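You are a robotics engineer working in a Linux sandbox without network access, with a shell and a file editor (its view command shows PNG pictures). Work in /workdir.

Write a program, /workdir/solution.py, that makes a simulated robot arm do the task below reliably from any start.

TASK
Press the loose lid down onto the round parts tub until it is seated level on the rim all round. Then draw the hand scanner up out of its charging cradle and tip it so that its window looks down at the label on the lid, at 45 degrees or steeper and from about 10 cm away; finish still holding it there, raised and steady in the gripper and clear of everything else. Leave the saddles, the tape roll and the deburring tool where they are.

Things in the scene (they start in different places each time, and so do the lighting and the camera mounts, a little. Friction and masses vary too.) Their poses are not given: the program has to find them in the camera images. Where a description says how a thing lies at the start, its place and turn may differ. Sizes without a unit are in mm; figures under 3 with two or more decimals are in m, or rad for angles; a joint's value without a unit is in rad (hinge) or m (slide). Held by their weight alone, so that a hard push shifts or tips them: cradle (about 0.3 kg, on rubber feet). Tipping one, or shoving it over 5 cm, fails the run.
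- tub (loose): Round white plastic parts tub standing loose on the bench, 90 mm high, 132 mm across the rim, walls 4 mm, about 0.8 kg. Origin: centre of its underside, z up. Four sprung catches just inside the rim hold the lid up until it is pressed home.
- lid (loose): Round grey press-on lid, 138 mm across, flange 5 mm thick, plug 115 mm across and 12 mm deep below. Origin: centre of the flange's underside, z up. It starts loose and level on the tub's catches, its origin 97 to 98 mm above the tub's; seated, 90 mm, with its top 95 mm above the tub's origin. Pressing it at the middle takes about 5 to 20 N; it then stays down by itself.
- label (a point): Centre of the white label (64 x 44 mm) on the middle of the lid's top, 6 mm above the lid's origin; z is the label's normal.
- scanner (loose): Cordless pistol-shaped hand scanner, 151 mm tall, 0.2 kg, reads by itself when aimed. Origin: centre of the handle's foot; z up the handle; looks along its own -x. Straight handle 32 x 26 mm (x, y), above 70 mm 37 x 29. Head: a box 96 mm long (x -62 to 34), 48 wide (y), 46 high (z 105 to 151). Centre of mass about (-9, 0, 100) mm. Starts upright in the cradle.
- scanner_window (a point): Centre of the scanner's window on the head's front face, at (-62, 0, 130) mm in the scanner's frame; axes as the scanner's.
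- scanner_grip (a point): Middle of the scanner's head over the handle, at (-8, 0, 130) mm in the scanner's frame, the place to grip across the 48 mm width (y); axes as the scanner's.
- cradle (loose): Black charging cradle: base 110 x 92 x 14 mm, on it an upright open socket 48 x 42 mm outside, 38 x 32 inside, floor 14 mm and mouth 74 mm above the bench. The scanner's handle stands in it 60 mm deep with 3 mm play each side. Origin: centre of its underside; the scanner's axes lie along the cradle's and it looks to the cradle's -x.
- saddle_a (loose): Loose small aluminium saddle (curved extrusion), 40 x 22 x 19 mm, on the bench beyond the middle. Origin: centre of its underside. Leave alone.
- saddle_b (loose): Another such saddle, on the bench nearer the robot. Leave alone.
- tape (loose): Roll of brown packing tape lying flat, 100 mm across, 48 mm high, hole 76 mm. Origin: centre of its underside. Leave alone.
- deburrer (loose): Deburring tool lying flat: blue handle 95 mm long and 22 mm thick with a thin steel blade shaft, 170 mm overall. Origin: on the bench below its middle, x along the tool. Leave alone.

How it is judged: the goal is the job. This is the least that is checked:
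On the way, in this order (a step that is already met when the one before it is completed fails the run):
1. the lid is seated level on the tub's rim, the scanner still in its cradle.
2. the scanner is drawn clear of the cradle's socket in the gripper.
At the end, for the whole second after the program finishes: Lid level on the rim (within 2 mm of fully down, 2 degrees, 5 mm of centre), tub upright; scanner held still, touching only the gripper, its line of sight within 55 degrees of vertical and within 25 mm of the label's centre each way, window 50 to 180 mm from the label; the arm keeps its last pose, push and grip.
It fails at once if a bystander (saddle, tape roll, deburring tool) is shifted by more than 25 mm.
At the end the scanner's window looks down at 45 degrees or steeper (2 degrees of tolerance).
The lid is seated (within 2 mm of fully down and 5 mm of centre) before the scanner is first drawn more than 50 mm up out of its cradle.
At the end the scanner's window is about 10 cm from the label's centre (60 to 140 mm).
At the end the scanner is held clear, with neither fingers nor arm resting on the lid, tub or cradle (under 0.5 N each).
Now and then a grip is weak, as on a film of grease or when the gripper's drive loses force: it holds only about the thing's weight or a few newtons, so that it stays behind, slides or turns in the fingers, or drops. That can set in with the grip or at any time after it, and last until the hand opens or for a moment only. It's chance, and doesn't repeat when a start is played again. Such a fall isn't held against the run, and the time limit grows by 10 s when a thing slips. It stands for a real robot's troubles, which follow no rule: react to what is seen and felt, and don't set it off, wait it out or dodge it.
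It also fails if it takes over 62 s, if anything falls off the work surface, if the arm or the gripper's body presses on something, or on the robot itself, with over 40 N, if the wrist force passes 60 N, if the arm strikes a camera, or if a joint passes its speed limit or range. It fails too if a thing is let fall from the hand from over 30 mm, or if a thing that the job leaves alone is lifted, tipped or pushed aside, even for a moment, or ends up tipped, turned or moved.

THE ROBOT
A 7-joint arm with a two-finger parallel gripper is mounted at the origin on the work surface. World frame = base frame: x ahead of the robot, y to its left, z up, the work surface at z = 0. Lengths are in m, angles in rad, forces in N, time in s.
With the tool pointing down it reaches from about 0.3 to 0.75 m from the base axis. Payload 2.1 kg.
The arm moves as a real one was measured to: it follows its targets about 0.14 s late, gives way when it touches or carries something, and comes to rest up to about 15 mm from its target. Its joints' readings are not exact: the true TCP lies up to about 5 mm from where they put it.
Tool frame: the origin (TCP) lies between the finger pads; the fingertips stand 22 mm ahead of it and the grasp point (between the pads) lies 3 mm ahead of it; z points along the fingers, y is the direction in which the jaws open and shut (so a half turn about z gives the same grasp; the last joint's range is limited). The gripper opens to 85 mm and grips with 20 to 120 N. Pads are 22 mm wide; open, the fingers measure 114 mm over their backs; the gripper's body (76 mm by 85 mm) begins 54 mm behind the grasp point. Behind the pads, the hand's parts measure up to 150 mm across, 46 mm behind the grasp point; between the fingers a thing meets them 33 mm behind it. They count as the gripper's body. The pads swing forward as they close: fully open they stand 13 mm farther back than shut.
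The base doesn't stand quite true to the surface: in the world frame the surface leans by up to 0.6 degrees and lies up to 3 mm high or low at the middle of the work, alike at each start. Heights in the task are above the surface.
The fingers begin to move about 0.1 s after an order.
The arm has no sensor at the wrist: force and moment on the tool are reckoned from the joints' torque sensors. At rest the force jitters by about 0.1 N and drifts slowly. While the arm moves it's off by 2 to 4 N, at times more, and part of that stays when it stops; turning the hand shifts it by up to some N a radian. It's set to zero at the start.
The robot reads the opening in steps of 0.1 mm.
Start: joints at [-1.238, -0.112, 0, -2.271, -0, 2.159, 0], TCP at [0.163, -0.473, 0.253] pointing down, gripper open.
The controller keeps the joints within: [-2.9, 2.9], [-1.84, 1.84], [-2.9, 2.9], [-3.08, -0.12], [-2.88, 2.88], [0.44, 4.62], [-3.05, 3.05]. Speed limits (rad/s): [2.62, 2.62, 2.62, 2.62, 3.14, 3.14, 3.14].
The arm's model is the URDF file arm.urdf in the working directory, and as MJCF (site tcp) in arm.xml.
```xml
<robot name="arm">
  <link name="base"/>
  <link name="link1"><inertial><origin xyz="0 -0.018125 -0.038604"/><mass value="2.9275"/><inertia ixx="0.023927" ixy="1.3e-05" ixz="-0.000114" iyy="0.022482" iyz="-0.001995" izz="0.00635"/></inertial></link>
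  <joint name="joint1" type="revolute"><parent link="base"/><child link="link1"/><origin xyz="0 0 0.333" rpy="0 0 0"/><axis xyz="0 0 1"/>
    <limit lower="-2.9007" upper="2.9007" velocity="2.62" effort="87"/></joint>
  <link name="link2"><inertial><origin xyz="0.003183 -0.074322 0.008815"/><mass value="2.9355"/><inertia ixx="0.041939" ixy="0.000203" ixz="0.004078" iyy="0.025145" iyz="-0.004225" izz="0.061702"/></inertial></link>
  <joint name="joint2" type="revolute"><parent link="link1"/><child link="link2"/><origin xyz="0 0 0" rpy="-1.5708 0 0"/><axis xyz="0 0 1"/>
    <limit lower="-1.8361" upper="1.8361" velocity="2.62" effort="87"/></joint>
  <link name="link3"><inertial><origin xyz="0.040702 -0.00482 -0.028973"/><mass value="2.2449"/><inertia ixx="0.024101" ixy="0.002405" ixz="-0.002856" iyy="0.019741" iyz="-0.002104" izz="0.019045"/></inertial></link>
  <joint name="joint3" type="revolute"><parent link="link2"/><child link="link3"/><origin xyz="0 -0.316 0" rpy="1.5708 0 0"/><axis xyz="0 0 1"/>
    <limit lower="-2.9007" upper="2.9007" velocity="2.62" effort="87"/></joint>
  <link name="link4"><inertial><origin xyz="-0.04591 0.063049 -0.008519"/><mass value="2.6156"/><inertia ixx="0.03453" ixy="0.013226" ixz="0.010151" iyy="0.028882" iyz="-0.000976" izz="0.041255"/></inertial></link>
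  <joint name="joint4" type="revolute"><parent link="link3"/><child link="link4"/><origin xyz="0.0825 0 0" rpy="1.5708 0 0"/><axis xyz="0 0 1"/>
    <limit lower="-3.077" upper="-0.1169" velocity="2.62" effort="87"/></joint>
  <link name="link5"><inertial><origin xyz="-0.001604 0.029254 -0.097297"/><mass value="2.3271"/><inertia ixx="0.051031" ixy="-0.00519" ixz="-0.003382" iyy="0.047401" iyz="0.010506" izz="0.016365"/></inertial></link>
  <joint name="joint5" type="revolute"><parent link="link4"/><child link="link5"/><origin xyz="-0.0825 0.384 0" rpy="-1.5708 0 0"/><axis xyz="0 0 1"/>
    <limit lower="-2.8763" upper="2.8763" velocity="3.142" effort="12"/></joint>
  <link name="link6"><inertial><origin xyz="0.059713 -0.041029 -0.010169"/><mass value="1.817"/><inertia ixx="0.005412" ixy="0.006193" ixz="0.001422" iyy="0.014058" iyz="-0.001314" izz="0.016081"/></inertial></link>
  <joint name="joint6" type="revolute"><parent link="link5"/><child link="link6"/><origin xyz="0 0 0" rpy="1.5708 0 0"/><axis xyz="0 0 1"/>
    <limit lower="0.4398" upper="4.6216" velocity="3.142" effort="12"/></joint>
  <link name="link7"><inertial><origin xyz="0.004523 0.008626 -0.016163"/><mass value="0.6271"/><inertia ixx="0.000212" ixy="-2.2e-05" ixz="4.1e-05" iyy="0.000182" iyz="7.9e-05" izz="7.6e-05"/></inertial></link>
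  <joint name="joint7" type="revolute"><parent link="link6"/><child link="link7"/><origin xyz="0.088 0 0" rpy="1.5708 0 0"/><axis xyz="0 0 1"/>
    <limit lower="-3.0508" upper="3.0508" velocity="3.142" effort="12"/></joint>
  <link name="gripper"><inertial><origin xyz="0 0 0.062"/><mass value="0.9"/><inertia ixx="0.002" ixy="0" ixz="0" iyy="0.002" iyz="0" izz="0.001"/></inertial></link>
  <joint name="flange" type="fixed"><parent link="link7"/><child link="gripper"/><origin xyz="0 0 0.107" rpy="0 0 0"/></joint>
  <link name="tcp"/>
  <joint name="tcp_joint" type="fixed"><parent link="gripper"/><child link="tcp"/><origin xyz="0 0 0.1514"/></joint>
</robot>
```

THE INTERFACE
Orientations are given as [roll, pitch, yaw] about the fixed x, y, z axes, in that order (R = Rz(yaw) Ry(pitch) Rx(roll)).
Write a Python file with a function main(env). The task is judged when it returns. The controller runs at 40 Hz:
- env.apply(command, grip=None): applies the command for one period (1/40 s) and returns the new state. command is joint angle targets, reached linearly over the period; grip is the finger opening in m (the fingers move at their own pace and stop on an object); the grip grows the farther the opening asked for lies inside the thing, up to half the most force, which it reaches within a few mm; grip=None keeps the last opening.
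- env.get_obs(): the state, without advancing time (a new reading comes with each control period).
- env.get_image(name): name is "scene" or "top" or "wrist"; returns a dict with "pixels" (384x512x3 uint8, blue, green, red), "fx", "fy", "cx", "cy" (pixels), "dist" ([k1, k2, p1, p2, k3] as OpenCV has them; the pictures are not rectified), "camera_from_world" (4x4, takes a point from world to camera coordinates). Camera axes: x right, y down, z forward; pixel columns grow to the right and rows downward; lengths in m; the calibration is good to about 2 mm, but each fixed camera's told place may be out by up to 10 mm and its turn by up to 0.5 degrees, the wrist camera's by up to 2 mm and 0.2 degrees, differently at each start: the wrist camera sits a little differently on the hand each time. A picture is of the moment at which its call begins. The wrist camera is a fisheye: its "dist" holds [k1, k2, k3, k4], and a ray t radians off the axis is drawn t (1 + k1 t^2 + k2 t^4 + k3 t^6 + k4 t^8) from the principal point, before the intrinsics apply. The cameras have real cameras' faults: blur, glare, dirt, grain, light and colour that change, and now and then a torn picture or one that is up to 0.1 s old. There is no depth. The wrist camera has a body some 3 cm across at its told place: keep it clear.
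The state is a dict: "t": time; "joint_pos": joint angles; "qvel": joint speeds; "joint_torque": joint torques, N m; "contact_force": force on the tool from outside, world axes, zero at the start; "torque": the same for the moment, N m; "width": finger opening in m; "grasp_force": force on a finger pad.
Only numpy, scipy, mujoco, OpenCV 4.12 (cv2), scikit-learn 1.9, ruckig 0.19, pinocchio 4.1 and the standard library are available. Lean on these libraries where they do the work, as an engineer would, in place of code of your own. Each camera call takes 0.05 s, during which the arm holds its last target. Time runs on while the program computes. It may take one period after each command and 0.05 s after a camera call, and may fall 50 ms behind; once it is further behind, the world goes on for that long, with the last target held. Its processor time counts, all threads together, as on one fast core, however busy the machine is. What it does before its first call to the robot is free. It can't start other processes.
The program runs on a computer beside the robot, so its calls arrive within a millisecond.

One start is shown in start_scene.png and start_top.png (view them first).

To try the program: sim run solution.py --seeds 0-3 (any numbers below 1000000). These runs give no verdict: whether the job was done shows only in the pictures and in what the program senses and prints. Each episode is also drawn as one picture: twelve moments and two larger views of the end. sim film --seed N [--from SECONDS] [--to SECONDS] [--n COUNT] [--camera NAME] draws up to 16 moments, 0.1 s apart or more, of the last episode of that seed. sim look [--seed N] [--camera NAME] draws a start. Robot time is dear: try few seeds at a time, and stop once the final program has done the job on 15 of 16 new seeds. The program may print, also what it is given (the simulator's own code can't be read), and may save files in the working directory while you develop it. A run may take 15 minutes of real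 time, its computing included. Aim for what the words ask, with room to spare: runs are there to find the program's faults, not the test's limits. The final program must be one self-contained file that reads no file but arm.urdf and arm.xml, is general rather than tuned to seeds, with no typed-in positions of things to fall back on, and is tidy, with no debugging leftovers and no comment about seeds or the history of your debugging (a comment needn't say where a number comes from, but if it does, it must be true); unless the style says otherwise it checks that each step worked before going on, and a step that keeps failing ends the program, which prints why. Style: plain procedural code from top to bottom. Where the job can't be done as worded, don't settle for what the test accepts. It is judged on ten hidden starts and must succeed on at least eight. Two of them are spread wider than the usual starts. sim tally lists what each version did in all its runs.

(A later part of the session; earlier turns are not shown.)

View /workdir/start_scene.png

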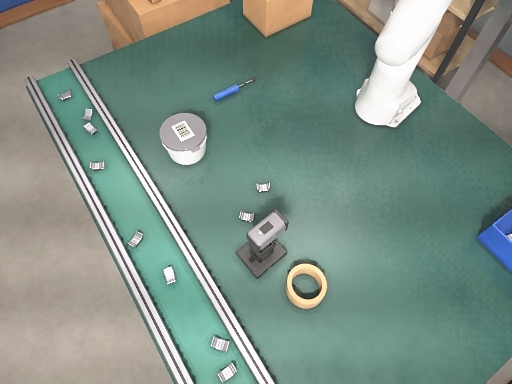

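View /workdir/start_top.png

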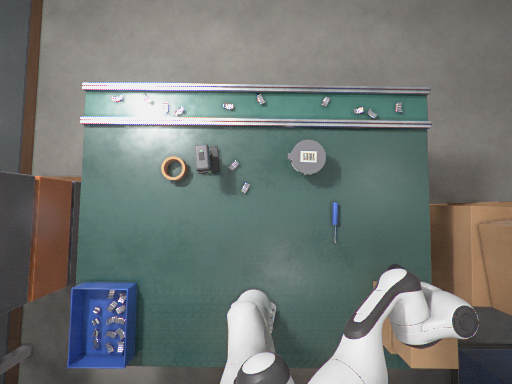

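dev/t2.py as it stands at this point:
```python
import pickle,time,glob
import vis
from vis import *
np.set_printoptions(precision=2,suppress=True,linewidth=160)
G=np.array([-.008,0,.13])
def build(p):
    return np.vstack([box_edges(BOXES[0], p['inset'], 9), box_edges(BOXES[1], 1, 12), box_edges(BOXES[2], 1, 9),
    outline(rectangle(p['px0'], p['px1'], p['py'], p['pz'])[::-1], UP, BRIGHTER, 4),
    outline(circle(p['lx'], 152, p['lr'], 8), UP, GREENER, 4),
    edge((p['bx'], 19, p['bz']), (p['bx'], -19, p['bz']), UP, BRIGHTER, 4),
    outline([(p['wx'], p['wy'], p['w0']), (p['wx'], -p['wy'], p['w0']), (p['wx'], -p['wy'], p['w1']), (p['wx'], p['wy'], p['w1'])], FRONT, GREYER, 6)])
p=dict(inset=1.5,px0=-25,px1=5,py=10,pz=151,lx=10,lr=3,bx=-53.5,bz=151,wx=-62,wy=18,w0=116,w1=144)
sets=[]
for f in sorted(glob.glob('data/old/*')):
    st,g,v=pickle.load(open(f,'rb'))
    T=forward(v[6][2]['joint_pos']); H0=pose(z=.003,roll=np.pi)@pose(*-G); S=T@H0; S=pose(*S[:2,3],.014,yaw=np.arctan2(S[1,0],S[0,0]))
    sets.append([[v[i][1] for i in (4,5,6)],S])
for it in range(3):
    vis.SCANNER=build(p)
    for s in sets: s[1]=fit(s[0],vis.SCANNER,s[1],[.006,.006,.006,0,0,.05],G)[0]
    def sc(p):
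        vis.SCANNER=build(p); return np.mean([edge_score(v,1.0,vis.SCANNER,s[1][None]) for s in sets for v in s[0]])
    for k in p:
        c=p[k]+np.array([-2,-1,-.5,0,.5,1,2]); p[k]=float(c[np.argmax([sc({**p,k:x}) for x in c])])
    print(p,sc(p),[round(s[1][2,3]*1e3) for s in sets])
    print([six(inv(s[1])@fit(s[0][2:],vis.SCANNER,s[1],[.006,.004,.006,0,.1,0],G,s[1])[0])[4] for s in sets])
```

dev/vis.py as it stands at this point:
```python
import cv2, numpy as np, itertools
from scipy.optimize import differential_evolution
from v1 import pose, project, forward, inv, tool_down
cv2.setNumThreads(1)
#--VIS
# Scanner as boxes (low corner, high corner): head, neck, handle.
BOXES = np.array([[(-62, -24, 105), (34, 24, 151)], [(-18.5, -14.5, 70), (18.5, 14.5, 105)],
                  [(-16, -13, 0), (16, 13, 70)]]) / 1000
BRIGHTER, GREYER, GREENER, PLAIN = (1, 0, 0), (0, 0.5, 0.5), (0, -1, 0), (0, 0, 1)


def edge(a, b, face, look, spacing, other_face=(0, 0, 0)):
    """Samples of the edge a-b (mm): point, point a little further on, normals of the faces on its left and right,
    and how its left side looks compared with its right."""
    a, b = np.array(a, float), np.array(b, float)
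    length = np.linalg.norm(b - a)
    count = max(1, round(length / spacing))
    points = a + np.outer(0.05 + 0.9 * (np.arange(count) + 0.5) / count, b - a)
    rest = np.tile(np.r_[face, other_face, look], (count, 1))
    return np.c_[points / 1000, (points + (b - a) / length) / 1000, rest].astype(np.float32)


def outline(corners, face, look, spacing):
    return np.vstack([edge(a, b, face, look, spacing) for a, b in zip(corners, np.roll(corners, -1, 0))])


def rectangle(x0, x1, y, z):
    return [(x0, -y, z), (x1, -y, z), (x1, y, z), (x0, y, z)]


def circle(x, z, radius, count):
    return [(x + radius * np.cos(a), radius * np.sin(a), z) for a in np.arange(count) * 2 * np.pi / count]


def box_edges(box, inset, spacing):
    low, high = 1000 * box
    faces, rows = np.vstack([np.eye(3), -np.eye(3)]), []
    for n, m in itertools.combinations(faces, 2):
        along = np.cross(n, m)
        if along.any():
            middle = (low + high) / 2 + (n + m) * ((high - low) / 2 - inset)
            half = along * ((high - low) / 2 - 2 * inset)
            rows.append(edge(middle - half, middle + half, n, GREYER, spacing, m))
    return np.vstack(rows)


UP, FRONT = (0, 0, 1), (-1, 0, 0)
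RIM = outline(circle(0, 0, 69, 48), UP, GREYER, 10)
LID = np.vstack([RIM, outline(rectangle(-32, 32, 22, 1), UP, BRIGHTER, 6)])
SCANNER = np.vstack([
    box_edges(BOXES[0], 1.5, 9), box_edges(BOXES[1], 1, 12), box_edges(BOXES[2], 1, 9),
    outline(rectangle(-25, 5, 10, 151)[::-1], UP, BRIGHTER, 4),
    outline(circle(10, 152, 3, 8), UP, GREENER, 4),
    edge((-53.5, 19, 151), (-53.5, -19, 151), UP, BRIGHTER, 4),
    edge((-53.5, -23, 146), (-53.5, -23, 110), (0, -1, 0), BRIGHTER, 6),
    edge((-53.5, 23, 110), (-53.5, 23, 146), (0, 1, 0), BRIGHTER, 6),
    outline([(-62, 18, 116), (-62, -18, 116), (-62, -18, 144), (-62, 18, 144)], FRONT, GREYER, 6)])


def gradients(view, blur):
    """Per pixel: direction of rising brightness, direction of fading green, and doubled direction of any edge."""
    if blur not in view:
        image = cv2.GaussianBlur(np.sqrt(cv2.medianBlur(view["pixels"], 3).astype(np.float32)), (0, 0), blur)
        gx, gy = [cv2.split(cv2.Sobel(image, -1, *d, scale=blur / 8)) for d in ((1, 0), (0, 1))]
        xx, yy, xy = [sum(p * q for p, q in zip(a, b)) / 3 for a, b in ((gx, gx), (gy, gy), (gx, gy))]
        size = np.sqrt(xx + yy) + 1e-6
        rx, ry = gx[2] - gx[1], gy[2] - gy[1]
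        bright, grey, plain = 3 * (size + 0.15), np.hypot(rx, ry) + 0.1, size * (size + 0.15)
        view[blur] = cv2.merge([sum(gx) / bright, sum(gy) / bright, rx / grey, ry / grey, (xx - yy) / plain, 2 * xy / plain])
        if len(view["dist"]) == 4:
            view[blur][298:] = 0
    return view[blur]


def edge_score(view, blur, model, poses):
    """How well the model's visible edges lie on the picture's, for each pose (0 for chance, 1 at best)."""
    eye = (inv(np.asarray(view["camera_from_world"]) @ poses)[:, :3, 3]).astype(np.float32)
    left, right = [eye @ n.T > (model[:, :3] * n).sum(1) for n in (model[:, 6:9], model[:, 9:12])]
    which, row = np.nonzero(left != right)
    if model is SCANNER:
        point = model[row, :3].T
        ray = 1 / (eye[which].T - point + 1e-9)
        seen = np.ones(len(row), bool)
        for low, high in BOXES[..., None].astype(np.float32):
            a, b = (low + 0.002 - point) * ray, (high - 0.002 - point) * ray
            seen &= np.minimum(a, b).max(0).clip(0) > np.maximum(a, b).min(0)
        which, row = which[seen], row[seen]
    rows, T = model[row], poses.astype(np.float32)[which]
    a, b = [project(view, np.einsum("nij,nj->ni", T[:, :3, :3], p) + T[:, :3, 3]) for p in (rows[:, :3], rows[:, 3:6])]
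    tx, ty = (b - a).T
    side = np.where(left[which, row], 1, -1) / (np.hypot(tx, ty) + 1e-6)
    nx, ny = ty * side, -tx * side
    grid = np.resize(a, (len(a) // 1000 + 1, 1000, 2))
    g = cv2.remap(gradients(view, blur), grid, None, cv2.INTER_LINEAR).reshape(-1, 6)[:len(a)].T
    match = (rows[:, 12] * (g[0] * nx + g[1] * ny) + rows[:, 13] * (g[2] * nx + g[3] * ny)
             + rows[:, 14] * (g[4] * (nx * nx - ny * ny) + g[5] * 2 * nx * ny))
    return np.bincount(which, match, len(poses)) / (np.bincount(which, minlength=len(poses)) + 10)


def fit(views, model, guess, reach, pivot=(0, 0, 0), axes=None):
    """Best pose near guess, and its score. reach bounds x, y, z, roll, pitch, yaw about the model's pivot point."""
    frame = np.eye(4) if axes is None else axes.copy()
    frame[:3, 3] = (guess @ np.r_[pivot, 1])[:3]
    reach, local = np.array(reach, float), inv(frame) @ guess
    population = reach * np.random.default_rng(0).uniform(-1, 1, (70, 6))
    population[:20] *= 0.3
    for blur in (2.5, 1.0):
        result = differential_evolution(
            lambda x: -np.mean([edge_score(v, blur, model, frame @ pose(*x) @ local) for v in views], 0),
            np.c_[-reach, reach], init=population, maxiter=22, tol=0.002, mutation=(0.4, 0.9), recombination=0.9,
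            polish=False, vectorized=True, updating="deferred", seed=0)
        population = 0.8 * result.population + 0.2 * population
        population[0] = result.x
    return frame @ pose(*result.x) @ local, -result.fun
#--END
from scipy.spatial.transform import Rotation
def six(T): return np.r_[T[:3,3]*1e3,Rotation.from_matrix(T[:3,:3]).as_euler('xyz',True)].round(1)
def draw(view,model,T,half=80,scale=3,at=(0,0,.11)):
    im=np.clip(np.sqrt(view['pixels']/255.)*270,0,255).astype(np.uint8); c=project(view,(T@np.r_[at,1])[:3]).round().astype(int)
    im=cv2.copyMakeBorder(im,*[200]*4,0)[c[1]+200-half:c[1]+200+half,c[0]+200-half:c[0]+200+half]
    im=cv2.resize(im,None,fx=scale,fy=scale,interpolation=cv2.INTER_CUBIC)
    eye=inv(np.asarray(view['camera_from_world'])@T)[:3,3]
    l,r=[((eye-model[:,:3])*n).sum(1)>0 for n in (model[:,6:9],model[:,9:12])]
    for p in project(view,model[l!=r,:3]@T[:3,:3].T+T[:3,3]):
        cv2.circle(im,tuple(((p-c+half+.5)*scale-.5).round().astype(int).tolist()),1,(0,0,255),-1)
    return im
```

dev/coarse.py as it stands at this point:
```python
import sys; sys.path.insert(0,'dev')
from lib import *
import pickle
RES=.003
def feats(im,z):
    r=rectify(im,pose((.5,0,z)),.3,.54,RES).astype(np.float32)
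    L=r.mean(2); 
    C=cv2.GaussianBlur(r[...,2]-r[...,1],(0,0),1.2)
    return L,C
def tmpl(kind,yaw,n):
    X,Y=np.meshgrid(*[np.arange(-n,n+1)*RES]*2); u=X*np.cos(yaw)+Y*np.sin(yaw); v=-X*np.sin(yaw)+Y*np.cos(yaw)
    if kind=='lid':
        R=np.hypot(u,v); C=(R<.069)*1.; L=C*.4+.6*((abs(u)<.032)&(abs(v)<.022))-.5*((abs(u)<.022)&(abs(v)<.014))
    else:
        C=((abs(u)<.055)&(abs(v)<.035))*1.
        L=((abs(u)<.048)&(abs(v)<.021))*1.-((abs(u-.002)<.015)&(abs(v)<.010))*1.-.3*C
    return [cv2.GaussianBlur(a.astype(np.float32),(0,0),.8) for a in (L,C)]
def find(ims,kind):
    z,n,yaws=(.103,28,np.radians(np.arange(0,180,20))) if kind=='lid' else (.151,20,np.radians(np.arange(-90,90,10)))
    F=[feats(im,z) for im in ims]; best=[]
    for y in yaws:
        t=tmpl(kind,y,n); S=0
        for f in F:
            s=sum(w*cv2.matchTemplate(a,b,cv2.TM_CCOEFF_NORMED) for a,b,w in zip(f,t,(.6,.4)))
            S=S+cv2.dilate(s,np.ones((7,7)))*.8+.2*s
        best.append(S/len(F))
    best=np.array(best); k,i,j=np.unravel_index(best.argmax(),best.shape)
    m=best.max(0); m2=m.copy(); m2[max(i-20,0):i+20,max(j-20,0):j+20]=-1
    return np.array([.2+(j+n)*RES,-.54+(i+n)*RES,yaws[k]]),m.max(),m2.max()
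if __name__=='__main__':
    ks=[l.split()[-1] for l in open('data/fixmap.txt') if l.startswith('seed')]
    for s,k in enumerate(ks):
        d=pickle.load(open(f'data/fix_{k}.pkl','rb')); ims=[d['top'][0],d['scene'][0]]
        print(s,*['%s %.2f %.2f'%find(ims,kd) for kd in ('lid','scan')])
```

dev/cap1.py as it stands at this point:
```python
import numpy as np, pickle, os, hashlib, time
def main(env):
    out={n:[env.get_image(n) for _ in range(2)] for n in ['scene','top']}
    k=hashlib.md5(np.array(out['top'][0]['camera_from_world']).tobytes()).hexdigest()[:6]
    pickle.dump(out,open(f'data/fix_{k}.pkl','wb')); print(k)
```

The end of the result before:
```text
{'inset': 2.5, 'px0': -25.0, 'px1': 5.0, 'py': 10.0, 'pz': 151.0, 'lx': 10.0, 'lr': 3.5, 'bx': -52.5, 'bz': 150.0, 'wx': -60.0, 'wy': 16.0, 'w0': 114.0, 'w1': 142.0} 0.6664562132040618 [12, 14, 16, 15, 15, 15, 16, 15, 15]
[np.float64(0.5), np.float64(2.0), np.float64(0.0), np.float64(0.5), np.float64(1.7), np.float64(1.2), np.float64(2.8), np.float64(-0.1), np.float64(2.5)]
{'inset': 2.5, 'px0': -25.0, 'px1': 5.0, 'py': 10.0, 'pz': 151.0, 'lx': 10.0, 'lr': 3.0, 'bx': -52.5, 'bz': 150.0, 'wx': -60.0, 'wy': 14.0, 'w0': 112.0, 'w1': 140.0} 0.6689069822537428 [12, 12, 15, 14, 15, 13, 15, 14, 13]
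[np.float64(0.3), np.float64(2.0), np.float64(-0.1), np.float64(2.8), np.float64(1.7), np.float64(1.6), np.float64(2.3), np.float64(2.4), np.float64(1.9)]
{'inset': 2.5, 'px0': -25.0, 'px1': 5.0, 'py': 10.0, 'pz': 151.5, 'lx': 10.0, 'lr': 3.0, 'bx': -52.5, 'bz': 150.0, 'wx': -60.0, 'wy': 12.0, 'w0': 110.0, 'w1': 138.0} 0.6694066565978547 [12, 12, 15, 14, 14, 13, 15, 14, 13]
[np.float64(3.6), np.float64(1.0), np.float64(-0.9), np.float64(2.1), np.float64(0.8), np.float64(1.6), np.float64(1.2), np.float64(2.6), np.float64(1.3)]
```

```bash
cd /workdir; sed -i "s/    for k in p:/    for k in [k for k in p if k!='wx']:/" dev/t2.py; python dev/t2.py | sed 's/np.float64//g'
```

```text
{'inset': 2.5, 'px0': -25.0, 'px1': 5.0, 'py': 10.0, 'pz': 151.0, 'lx': 10.0, 'lr': 3.5, 'bx': -52.5, 'bz': 150.0, 'wx': -62, 'wy': 19.0, 'w0': 117.0, 'w1': 142.0} 0.6641002719971429 [12, 14, 16, 15, 15, 15, 16, 15, 15]
[(1.1), (1.4), (-0.1), (1.5), (1.4), (1.7), (1.9), (1.4), (1.6)]
{'inset': 2.5, 'px0': -25.0, 'px1': 5.0, 'py': 10.0, 'pz': 151.0, 'lx': 10.0, 'lr': 3.5, 'bx': -52.5, 'bz': 150.5, 'wx': -62, 'wy': 19.5, 'w0': 115.0, 'w1': 142.0} 0.667879209332548 [13, 14, 16, 15, 15, 14, 16, 15, 15]
[(0.1), (0.6), (-0.4), (0.8), (0.7), (1.0), (1.3), (0.7), (0.9)]
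{'inset': 2.5, 'px0': -25.0, 'px1': 5.0, 'py': 10.0, 'pz': 151.5, 'lx': 10.0, 'lr': 3.0, 'bx': -52.5, 'bz': 150.5, 'wx': -62, 'wy': 19.5, 'w0': 115.0, 'w1': 141.5} 0.6690237196468629 [12, 14, 15, 14, 15, 14, 16, 14, 13]
[(0.3), (0.6), (-0.7), (1.3), (0.7), (1.0), (1.1), (1.3), (0.6)]
```

```bash
cd /workdir; python - <<'E'
s=open('dev/vis.py').read()
s=s.replace("BOXES[0], 1.5","BOXES[0], 2.5").replace("(-53.5, 19, 151), (-53.5, -19, 151)","(-52.5, 19, 150.5), (-52.5, -19, 150.5)").replace("-53.5","-52.5")
s=s.replace("[(-62, 18, 116), (-62, -18, 116), (-62, -18, 144), (-62, 18, 144)]","[(-62, 19.5, 115), (-62, -19.5, 115), (-62, -19.5, 142), (-62, 19.5, 142)]")
s=s.replace("    population[:20] *= 0.3\n","    population[:25] *= np.linspace(0, 0.3, 25)[:, None]\n    near = population[:15].copy()\n").replace("        population[0] = result.x\n","        population[:16] = np.vstack([near, result.x])\n")
s=s.replace("#--END",'''

CELL = 0.006
CELLS = np.stack(np.meshgrid(np.arange(0.2, 0.8, CELL), np.arange(-0.52, 0.52, CELL), [0.0], indexing="ij"), -1)[:, :, 0]
# Ways the scanner can rest, with the middle of its head over the origin.
HEAD = np.array([-0.014, 0, 0.128])
CORNERS = np.array([c for box in BOXES for c in itertools.product(*box.T)])


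def resting(roll=0.0, pitch=0.0):
    T = pose(roll=roll, pitch=pitch) @ pose(*-HEAD)
    return pose(z=-(CORNERS @ T[2, :3] + T[2, 3]).min()) @ T


RESTS = {"upright": resting(), "nose": resting(pitch=-1.158), "back": resting(pitch=1.401),
         "left": resting(roll=-np.pi / 2), "right": resting(roll=np.pi / 2)}


def not_bench(view, height):
    """Map of the cells where, at that height, the picture shows a colour other than the bench's."""
    image = cv2.GaussianBlur(np.sqrt(view["pixels"].astype(np.float32)), (0, 0), 1)
    blue, green, red = cv2.split(cv2.remap(image, project(view, CELLS + (0, 0, height)), None, cv2.INTER_LINEAR,
                                           borderMode=cv2.BORDER_REPLICATE))
    tint = np.median(green - red)
    return (green - red < 0.5 * tint) | (blue - green > np.median(blue - green) + tint)


def find_lid(views):
    total = 0
    for view in views:
        scores = np.zeros(CELLS.shape[:2])
        likely = uniform_filter(not_bench(view, 0.1025) * 1.0, 13) > 0.6
        scores[likely] = edge_score(view, 1.0, RIM, pose(*CELLS[likely, :2].T, 0.1025))
        total = total + 0.8 * maximum_filter(scores, 7) + 0.2 * scores
    m=total.copy(); i,j=np.unravel_index(total.argmax(), total.shape); m[max(0,i-12):i+12,max(0,j-12):j+12]=0
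    return CELLS[i,j], total.max() / len(views), m.max()/len(views)


def search(views, rest, allowed, yaws, limit=150):
    """Best pose of the scanner resting that way with its head over an allowed cell, and its score."""
    height = (rest @ np.r_[HEAD, 1])[2]
    cover = np.mean([uniform_filter(not_bench(v, height) * 1.0, 9) for v in views], 0) * allowed
    cover = cover[::2, ::2]
    cover = cover * (cover > maximum_filter(cover, 7) - 0.25)
    cells = CELLS[::2, ::2].reshape(-1, 3)[np.argsort(-cover.ravel())[:limit]]
    poses = pose(np.repeat(cells[:, 0], len(yaws)), np.repeat(cells[:, 1], len(yaws)), yaw=np.tile(yaws, len(cells))) @ rest
    scores = np.mean([edge_score(v, 2.0, SCANNER, poses) for v in views], 0)
    return fit(views, SCANNER, poses[scores.argmax()], (0.015, 0.015, 0.004, 0, 0, 0.25), HEAD)
#--END''').replace("from v1","from scipy.ndimage import maximum_filter, uniform_filter\nfrom v1")
open('dev/vis.py','w').write(s)
E
cat > dev/t3.py <<'E'
import pickle,time,glob
from vis import *
np.set_printoptions(precision=3,suppress=True,linewidth=160)
ks=[l.split()[-1] for l in open('data/fixmap.txt') if l.startswith('seed')]
ms=[]
for s,k in enumerate(ks):
    d=pickle.load(open(f'data/fix_{k}.pkl','rb')); vs=[dict(d[c][0],pixels=((d[c][0]['pixels']*1.+d[c][1]['pixels'])/2).astype(np.uint8)) for c in ('top','scene')]
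    t=time.time(); p,a,b=find_lid(vs); t1=time.time()-t
    L=[fit([v],RIM,pose(*p[:2],.1025),(.03,.03,0,0,0,0))[0][:3,3] for v in vs]; m=np.mean(L,0)
    for v,l in zip(vs,L): v['camera_from_world']=v['camera_from_world']@pose(*(l-m))
    ok=(np.linalg.norm(CELLS[...,:2]-m[:2],axis=2)>.12)&(CELLS[...,0]<.74)
    t=time.time(); S,sc=search(vs,pose(z=.014)@RESTS['upright'],ok,np.arange(-1.2,1.3,.3)); t2=time.time()-t
    ok&=np.linalg.norm(CELLS[...,:2]-S[:2,3],axis=2)>.08
    S2,sc2=search(vs,pose(z=.014)@RESTS['upright'],ok,np.arange(-1.2,1.3,.3))
    print(s,m[:2],'%.2f %.2f %.2fs'%(a,b,t1),(L[0]-L[1])[:2],six(S)[[0,1,5]],'%.2f %.2f %.2fs'%(sc,sc2,t2))
    ms.append(cv2.resize(not_bench(vs[0],.01).astype(np.uint8)*255,None,fx=2,fy=2))
cv2.imwrite('m.png',np.vstack([np.hstack(ms[i:i+5]) for i in range(0,20,5)]))
E
python dev/t3.py
```

View /workdir/m.png

```text
0 [0.483 0.172] 0.51 0.31 0.05s [ 0.006 -0.   ] [ 529.5 -209.3   13.5] 0.43 0.23 0.33s
1 [ 0.593 -0.148] 0.51 0.22 0.04s [-0.017  0.006] [458.6 152.9  -5.4] 0.48 0.21 0.37s
2 [0.572 0.149] 0.52 0.23 0.03s [ 0.007 -0.011] [ 616.3 -174.3  -18.8] 0.46 0.19 0.37s
3 [ 0.424 -0.103] 0.57 0.24 0.04s [-0.006 -0.012] [541.2 219.2 -18.1] 0.45 0.24 0.44s
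4 [0.471 0.221] 0.52 0.19 0.06s [ 0.005 -0.002] [565.4 358.8  25.7] 0.25 0.25 0.44s
5 [ 0.402 -0.139] 0.53 0.24 0.06s [-0.004  0.008] [442.2 286.3 -30.2] 0.37 0.24 0.42s
6 [0.465 0.249] 0.54 0.28 0.06s [-0.007 -0.006] [596.2 429.    6.6] 0.22 0.27 0.39s
7 [ 0.421 -0.193] 0.50 0.25 0.04s [ 0.008 -0.009] [443.9 250.1   4.2] 0.40 0.25 0.40s
8 [0.389 0.32 ] 0.51 0.21 0.08s [-0.01  -0.003] [ 567.3 -173.3    2.9] 0.37 0.20 0.43s
9 [ 0.481 -0.158] 0.56 0.29 0.06s [ 0.011 -0.002] [609.4 171.8  19. ] 0.48 0.21 0.51s
10 [0.581 0.233] 0.55 0.24 0.04s [-0.007 -0.011] [ 488.1 -279.8   20.9] 0.43 0.19 0.40s
11 [0.458 0.267] 0.47 0.24 0.05s [-0.007  0.002] [ 570.1 -147.7  -16.9] 0.38 0.24 0.31s
12 [ 0.537 -0.211] 0.47 0.27 0.07s [-0.006  0.008] [494.3 231.6 -21.8] 0.44 0.23 0.41s
13 [ 0.523 -0.119] 0.53 0.24 0.04s [0.012 0.003] [661.1 211.7 -25.3] 0.39 0.18 0.53s
14 [ 0.595 -0.23 ] 0.51 0.26 0.05s [-0.004 -0.005] [485.  204.1 -15.2] 0.37 0.22 0.63s
15 [0.514 0.187] 0.53 0.23 0.06s [ 0.002 -0.005] [ 547.4 -239.6    8.6] 0.34 0.21 0.43s
16 [ 0.645 -0.181] 0.39 0.24 0.07s [-0.017 -0.023] [471.3 209.    1.4] 0.39 0.26 0.55s
17 [0.53  0.187] 0.48 0.21 0.04s [-0.019  0.   ] [ 596.9 -191.2    9.6] 0.42 0.18 0.33s
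18 [ 0.493 -0.106] 0.55 0.20 0.06s [-0.004 -0.004] [467.4 164.1   6.3] 0.45 0.25 0.40s
19 [ 0.594 -0.162] 0.50 0.24 0.07s [0.011 0.005] [604.  233.1  24.6] 0.37 0.26 0.49s
```

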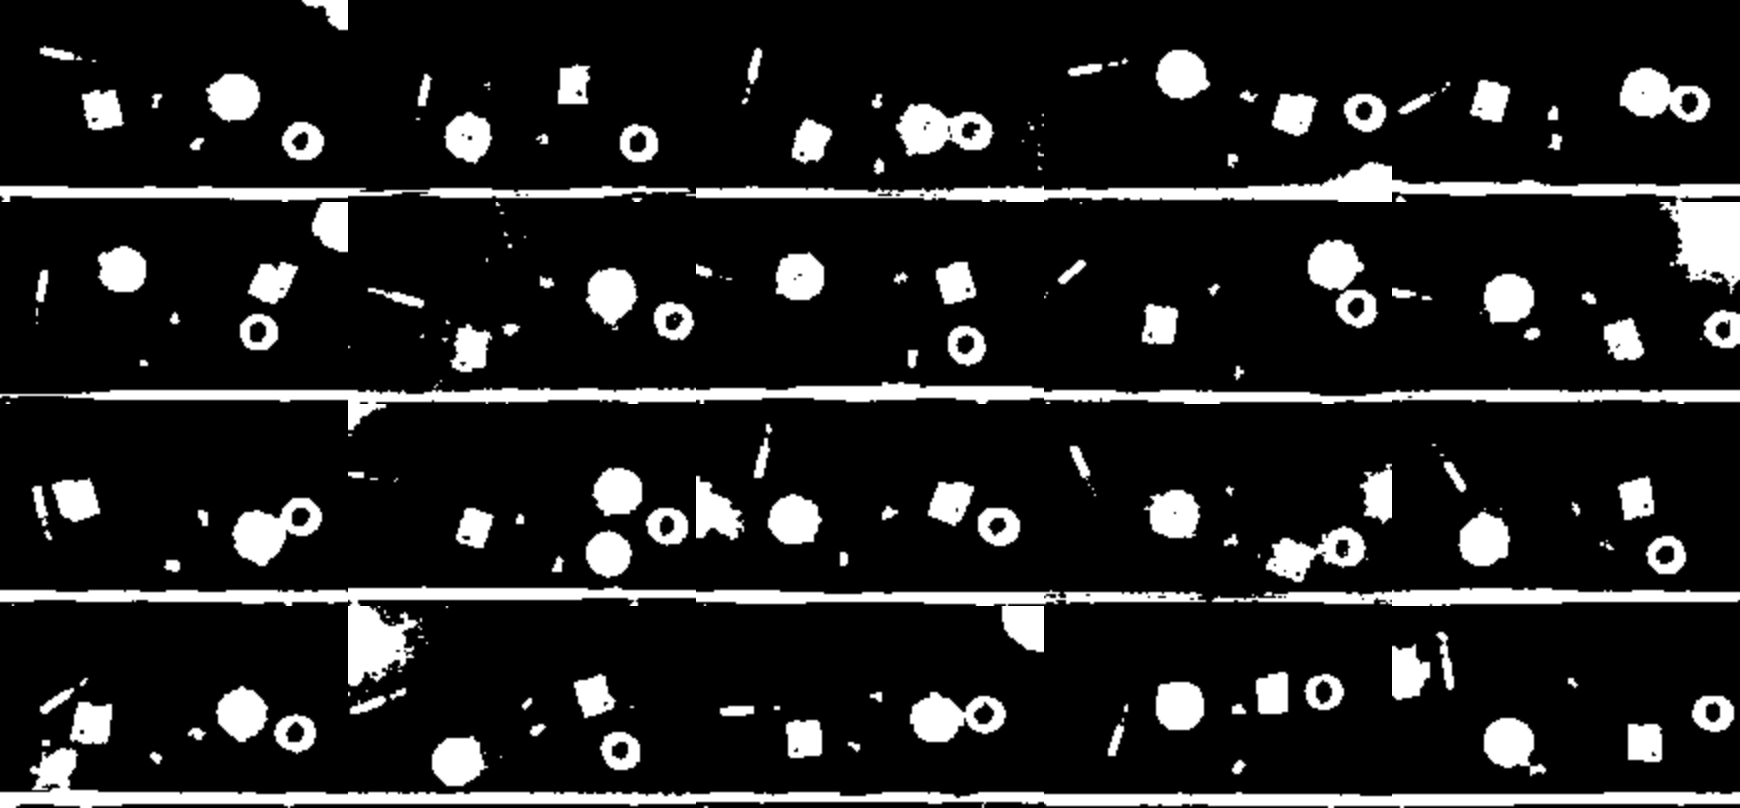

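```bash
cd /workdir; python - <<'E'
s=open('dev/vis.py').read()
a=s.index("def not_bench"); b=s.index("#--END")
s=s[:a]+'''CORE = np.array([(x, y, 128) for x in (-50, -26, -2, 22) for y in (-12, 12)] + [(0, 0, z) for z in range(12, 100, 12)]) / 1000


def sample(view, image, points):
    return cv2.remap(image, project(view, points), None, cv2.INTER_LINEAR)


def colours(view):
    """Masks of the pixels that are neutral grey, and of those that are anything but the green bench."""
    if "colours" not in view:
        blue, green, red = cv2.split(cv2.GaussianBlur(np.sqrt(view["pixels"].astype(np.float32)), (0, 0), 1))
        middle = CELLS[10:80:2, 30:-30:2]
        tint, cast = [np.nanmedian(np.where(sample(view, green, middle) > 0, sample(view, c, middle), np.nan))
                      for c in (green - red, blue - green)]
        faded, bluish, brown = green - red < 0.5 * tint, blue - green > cast + tint, blue - red < cast - 0.8 * tint
        shiny = green > np.sqrt(cv2.medianBlur(view["pixels"][..., 1], 21).astype(np.float32)) + 1.5
        view["colours"] = np.float32(faded & ~brown), np.float32(faded | bluish | shiny)
    return view["colours"]


def grey_share(view, height, size):
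    return uniform_filter(sample(view, colours(view)[0], CELLS + (0, 0, height)), size)


def find_lid(views):
    total = 0
    for view in views:
        scores = np.zeros(CELLS.shape[:2])
        likely = grey_share(view, 0.1025, 13) > 0.5
        scores[likely] = edge_score(view, 1.0, RIM, pose(*CELLS[likely, :2].T, 0.1025))
        total = total + 0.8 * maximum_filter(scores, 7) + 0.2 * scores
    m=total.copy(); i,j=np.unravel_index(total.argmax(), total.shape); m[max(0,i-12):i+12,max(0,j-12):j+12]=0
    return CELLS[i,j], total.max() / len(views), m.max()/len(views)


def scanner_score(views, blur, poses):
    core = CORE @ poses[:, :3, :3].swapaxes(1, 2) + poses[:, None, :3, 3]
    return np.mean([edge_score(v, blur, SCANNER, poses) + 0.3 * sample(v, colours(v)[0], core).mean(1) for v in views], 0)


def search(views, rests, allowed, yaws, keep):
    """The likeliest distinct poses of the scanner, best first, as (score, name of the rest, pose)."""
    found = []
    for name, rest in rests.items():
        cover = np.mean([grey_share(v, (rest @ np.r_[HEAD, 1])[2], 7) for v in views], 0) * allowed
        cells = CELLS[::2, ::2].reshape(-1, 3)[np.argsort(-cover[::2, ::2].ravel())[:250]]
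        poses = pose(*np.repeat(cells[:, :2], len(yaws), 0).T, yaw=np.tile(yaws, len(cells))) @ rest
        core = CORE @ poses[:, :3, :3].swapaxes(1, 2) + poses[:, None, :3, 3]
        grey = np.mean([sample(v, colours(v)[0], core).mean(1) for v in views], 0)
        poses = poses[np.argsort(-grey)[:800]]
        scores = scanner_score(views, 1.5, poses)
        for _ in range(3):
            best = poses[scores.argmax()]
            found.append((scores.max(), name, best))
            scores[np.linalg.norm(poses[:, :2, 3] - best[:2, 3], axis=1) < 0.04] = -1
    refined = []
    for _, name, T in sorted(found, key=lambda f: -f[0])[:keep]:
        T, _ = fit(views, SCANNER, T, (0.015, 0.015, 0.004, 0, 0, 0.3), HEAD)
        refined.append((scanner_score(views, 1.0, T[None])[0], name, T))
    return sorted(refined, key=lambda f: -f[0])
'''+s[b:]
s=s.replace("for blur in (2.5, 1.0)","for blur in (2.0, 1.0)")
open('dev/vis.py','w').write(s)
s=open('dev/t3.py').read()
a=s.index("    t=time.time(); S,sc"); b=s.index("cv2.imwrite")
s=s[:a]+'''    t=time.time(); r=search(vs,{'c':pose(z=.014)@RESTS['upright']},ok,np.arange(-1.2,1.3,.3),3); t2=time.time()-t
    print(s,m[:2],'%.2f %.2f %.2fs'%(a,b,t1),*['%.2f %s'%(x[0],six(x[2])[[0,1,5]].round().astype(int).tolist()) for x in r],'%.2fs'%t2)
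    ms.append(cv2.resize(((sample(vs[0],colours(vs[0])[0],CELLS)+sample(vs[0],colours(vs[0])[1],CELLS))*127).astype(np.uint8),None,fx=2,fy=2))
'''+s[b:]
open('dev/t3.py','w').write(s)
E
python dev/t3.py
cat > dev/t4.py <<'E'
import pickle,time,glob
from vis import *
np.set_printoptions(precision=3,suppress=True,linewidth=160)
ims=[]
for f in sorted(glob.glob('data/drop/*')):
    st,g,v=pickle.load(open(f,'rb')); print(f)
    fx=[v[0][1],v[1][1]]; p=find_lid(fx)[0]
    lid=fit([v[2][1]],RIM,pose(*p[:2],.1025),(.03,.03,.01,0,0,0))[0]
    sh=[fit([w],RIM,lid,(.035,.035,0,0,0,0))[0][:3,3]-lid[:3,3] for w in fx]
    for i,j in ((-4,0),(-5,1),(-1,0),(-2,1)): v[i][1]['camera_from_world']=v[i][1]['camera_from_world']@pose(*sh[j])
    cr=forward(v[6][2]['joint_pos'])[:2,3]
    ok=(np.linalg.norm(CELLS[...,:2]-lid[:2,3],axis=2)>.08)&(np.linalg.norm(CELLS[...,:2]-cr,axis=2)>.05)&(CELLS[...,0]<.74)
    for vs in ([-6,-5],[-6,-5,-4],[-6]):
        t=time.time(); r=search([v[i][1] for i in vs],RESTS,ok,np.arange(24)*np.pi/12,4)
        print(vs,*['%.2f %s %s'%(x[0],x[1],six(x[2])[[0,1]].round().astype(int).tolist()) for x in r],'%.2fs'%(time.time()-t))
    T,s=fit([v[i][1] for i in (-3,-6)],SCANNER,r[0][2],(.01,.01,.008,.15,.15,.15),HEAD); print(six(r[0][2]),six(T),s)
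    ims.append(np.vstack([draw(v[i][1],SCANNER,T,60,4,(0,0,.08)) for i in (-3,-6,-5)]))
cv2.imwrite('m2.png',np.hstack(ims))
E
python dev/t4.py
```

View /workdir/m.png

View /workdir/m2.png

```text
0 [0.483 0.172] 0.51 0.20 0.13s 0.73 [529, -210, 13] 0.54 [565, -174, 83] 0.47 [531, -244, -12] 1.08s
1 [ 0.593 -0.148] 0.51 0.20 0.11s 0.78 [459, 153, -5] 0.49 [501, 175, 69] 0.42 [437, 121, -78] 1.16s
2 [0.572 0.149] 0.52 0.23 0.12s 0.76 [617, -173, -15] 0.50 [597, -204, -40] 0.43 [662, -162, 59] 1.07s
3 [ 0.424 -0.103] 0.57 0.24 0.12s 0.75 [541, 219, -18] 0.52 [587, 214, 33] 0.45 [502, 185, -66] 1.21s
4 [0.471 0.221] 0.52 0.19 0.14s 0.58 [506, -231, -25] 0.47 [491, -183, 66] 0.44 [554, -208, 30] 1.43s
5 [ 0.402 -0.139] 0.53 0.23 0.11s 0.67 [442, 286, -30] 0.47 [489, 282, 26] 0.43 [406, 262, -69] 1.42s
6 [0.465 0.249] 0.54 0.20 0.16s 0.67 [639, -154, -10] 0.44 [601, -108, 72] 0.41 [683, -124, 46] 1.38s
7 [ 0.421 -0.193] 0.50 0.18 0.10s 0.74 [446, 252, 14] 0.42 [424, 209, -70] 0.34 [494, 228, -26] 1.50s
8 [0.389 0.32 ] 0.51 0.17 0.13s 0.62 [567, -175, -5] 0.42 [538, -120, 46] 0.37 [597, -142, -86] 1.35s
9 [ 0.481 -0.158] 0.56 0.20 0.11s 0.78 [609, 172, 19] 0.47 [651, 210, 49] 0.45 [588, 207, 54] 1.32s
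10 [0.58  0.233] 0.55 0.24 0.10s 0.73 [488, -280, 21] 0.55 [527, -244, 84] 0.45 [486, -225, 81] 1.39s
11 [0.457 0.267] 0.47 0.21 0.10s 0.68 [571, -147, -16] 0.44 [617, -117, 40] 0.38 [543, -85, 68] 1.32s
12 [ 0.537 -0.211] 0.47 0.21 0.18s 0.74 [494, 232, -22] 0.48 [542, 226, 30] 0.42 [537, 202, -69] 1.48s
13 [ 0.523 -0.119] 0.53 0.24 0.10s 0.69 [661, 212, -25] 0.43 [710, 211, 40] 0.38 [650, 265, 57] 1.73s
14 [ 0.595 -0.23 ] 0.51 0.18 0.12s 0.77 [484, 208, 15] 0.45 [533, 200, -52] 0.43 [513, 255, 56] 1.21s
15 [0.514 0.186] 0.53 0.16 0.09s 0.65 [547, -239, 9] 0.45 [533, -196, 65] 0.44 [588, -207, 37] 1.37s
16 [ 0.645 -0.181] 0.39 0.16 0.18s 0.69 [470, 213, 23] 0.42 [480, 180, 12] 0.34 [500, 260, 51] 1.02s
17 [0.529 0.187] 0.48 0.21 0.09s 0.72 [597, -192, 8] 0.41 [637, -166, 73] 0.39 [588, -147, 26] 1.21s
18 [ 0.493 -0.106] 0.55 0.20 0.13s 0.75 [468, 165, 9] 0.49 [507, 187, 73] 0.42 [448, 128, -75] 1.40s
19 [ 0.594 -0.163] 0.50 0.19 0.14s 0.73 [605, 231, 6] 0.45 [592, 264, 36] 0.42 [649, 252, 67] 1.23s
data/drop/run_49436a.pkl
[-6, -5] 0.63 back [524, 18] 0.46 right [515, 20] 0.42 left [509, 25] 0.38 back [540, -290] 1.35s
[-6, -5, -4] 0.59 back [523, 19] 0.46 nose [520, 20] 0.43 right [524, 18] 0.38 left [509, 28] 1.77s
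[-6] 0.63 nose [784, 226] 0.61 left [635, 410] 0.61 left [603, 378] 0.60 back [708, 474] 0.76s
[784.  226.1  13.4   0.  -66.3  65. ] [786.9 219.6   2.5  -0.1 -57.3  67.2] 0.20179726330371972
data/drop/run_976356.pkl
[-6, -5] 0.64 nose [228, -38] 0.61 back [217, -36] 0.60 left [231, -30] 0.53 right [218, -34] 1.41s
[-6, -5, -4] 0.64 nose [228, -38] 0.56 back [217, -37] 0.53 left [225, -34] 0.49 right [217, -34] 1.97s
[-6] 0.65 back [220, -35] 0.63 right [535, -82] 0.61 nose [533, -77] 0.54 left [704, 578] 0.70s
[220.1 -35.1  19.7   0.   80.3 -56.4] [218.1 -40.    5.2 -14.7  72.3 -71. ] 0.40495342517166494
data/drop/run_a319b9.pkl
[-6, -5] 0.74 left [468, 204] 0.53 right [471, 199] 0.51 nose [472, 199] 0.45 nose [127, 10] 1.29s
[-6, -5, -4] 0.72 left [468, 203] 0.54 right [470, 199] 0.52 nose [460, 201] 0.49 back [467, 202] 1.79s
[-6] 0.75 left [468, 203] 0.62 nose [622, 284] 0.61 nose [474, 198] 0.59 back [464, 201] 0.65s
[468.4 202.8  20.  -90.    0.  -66.7] [469.8 202.1  18.1 -88.7  -0.8 -66.2] 0.44545869656895765
```

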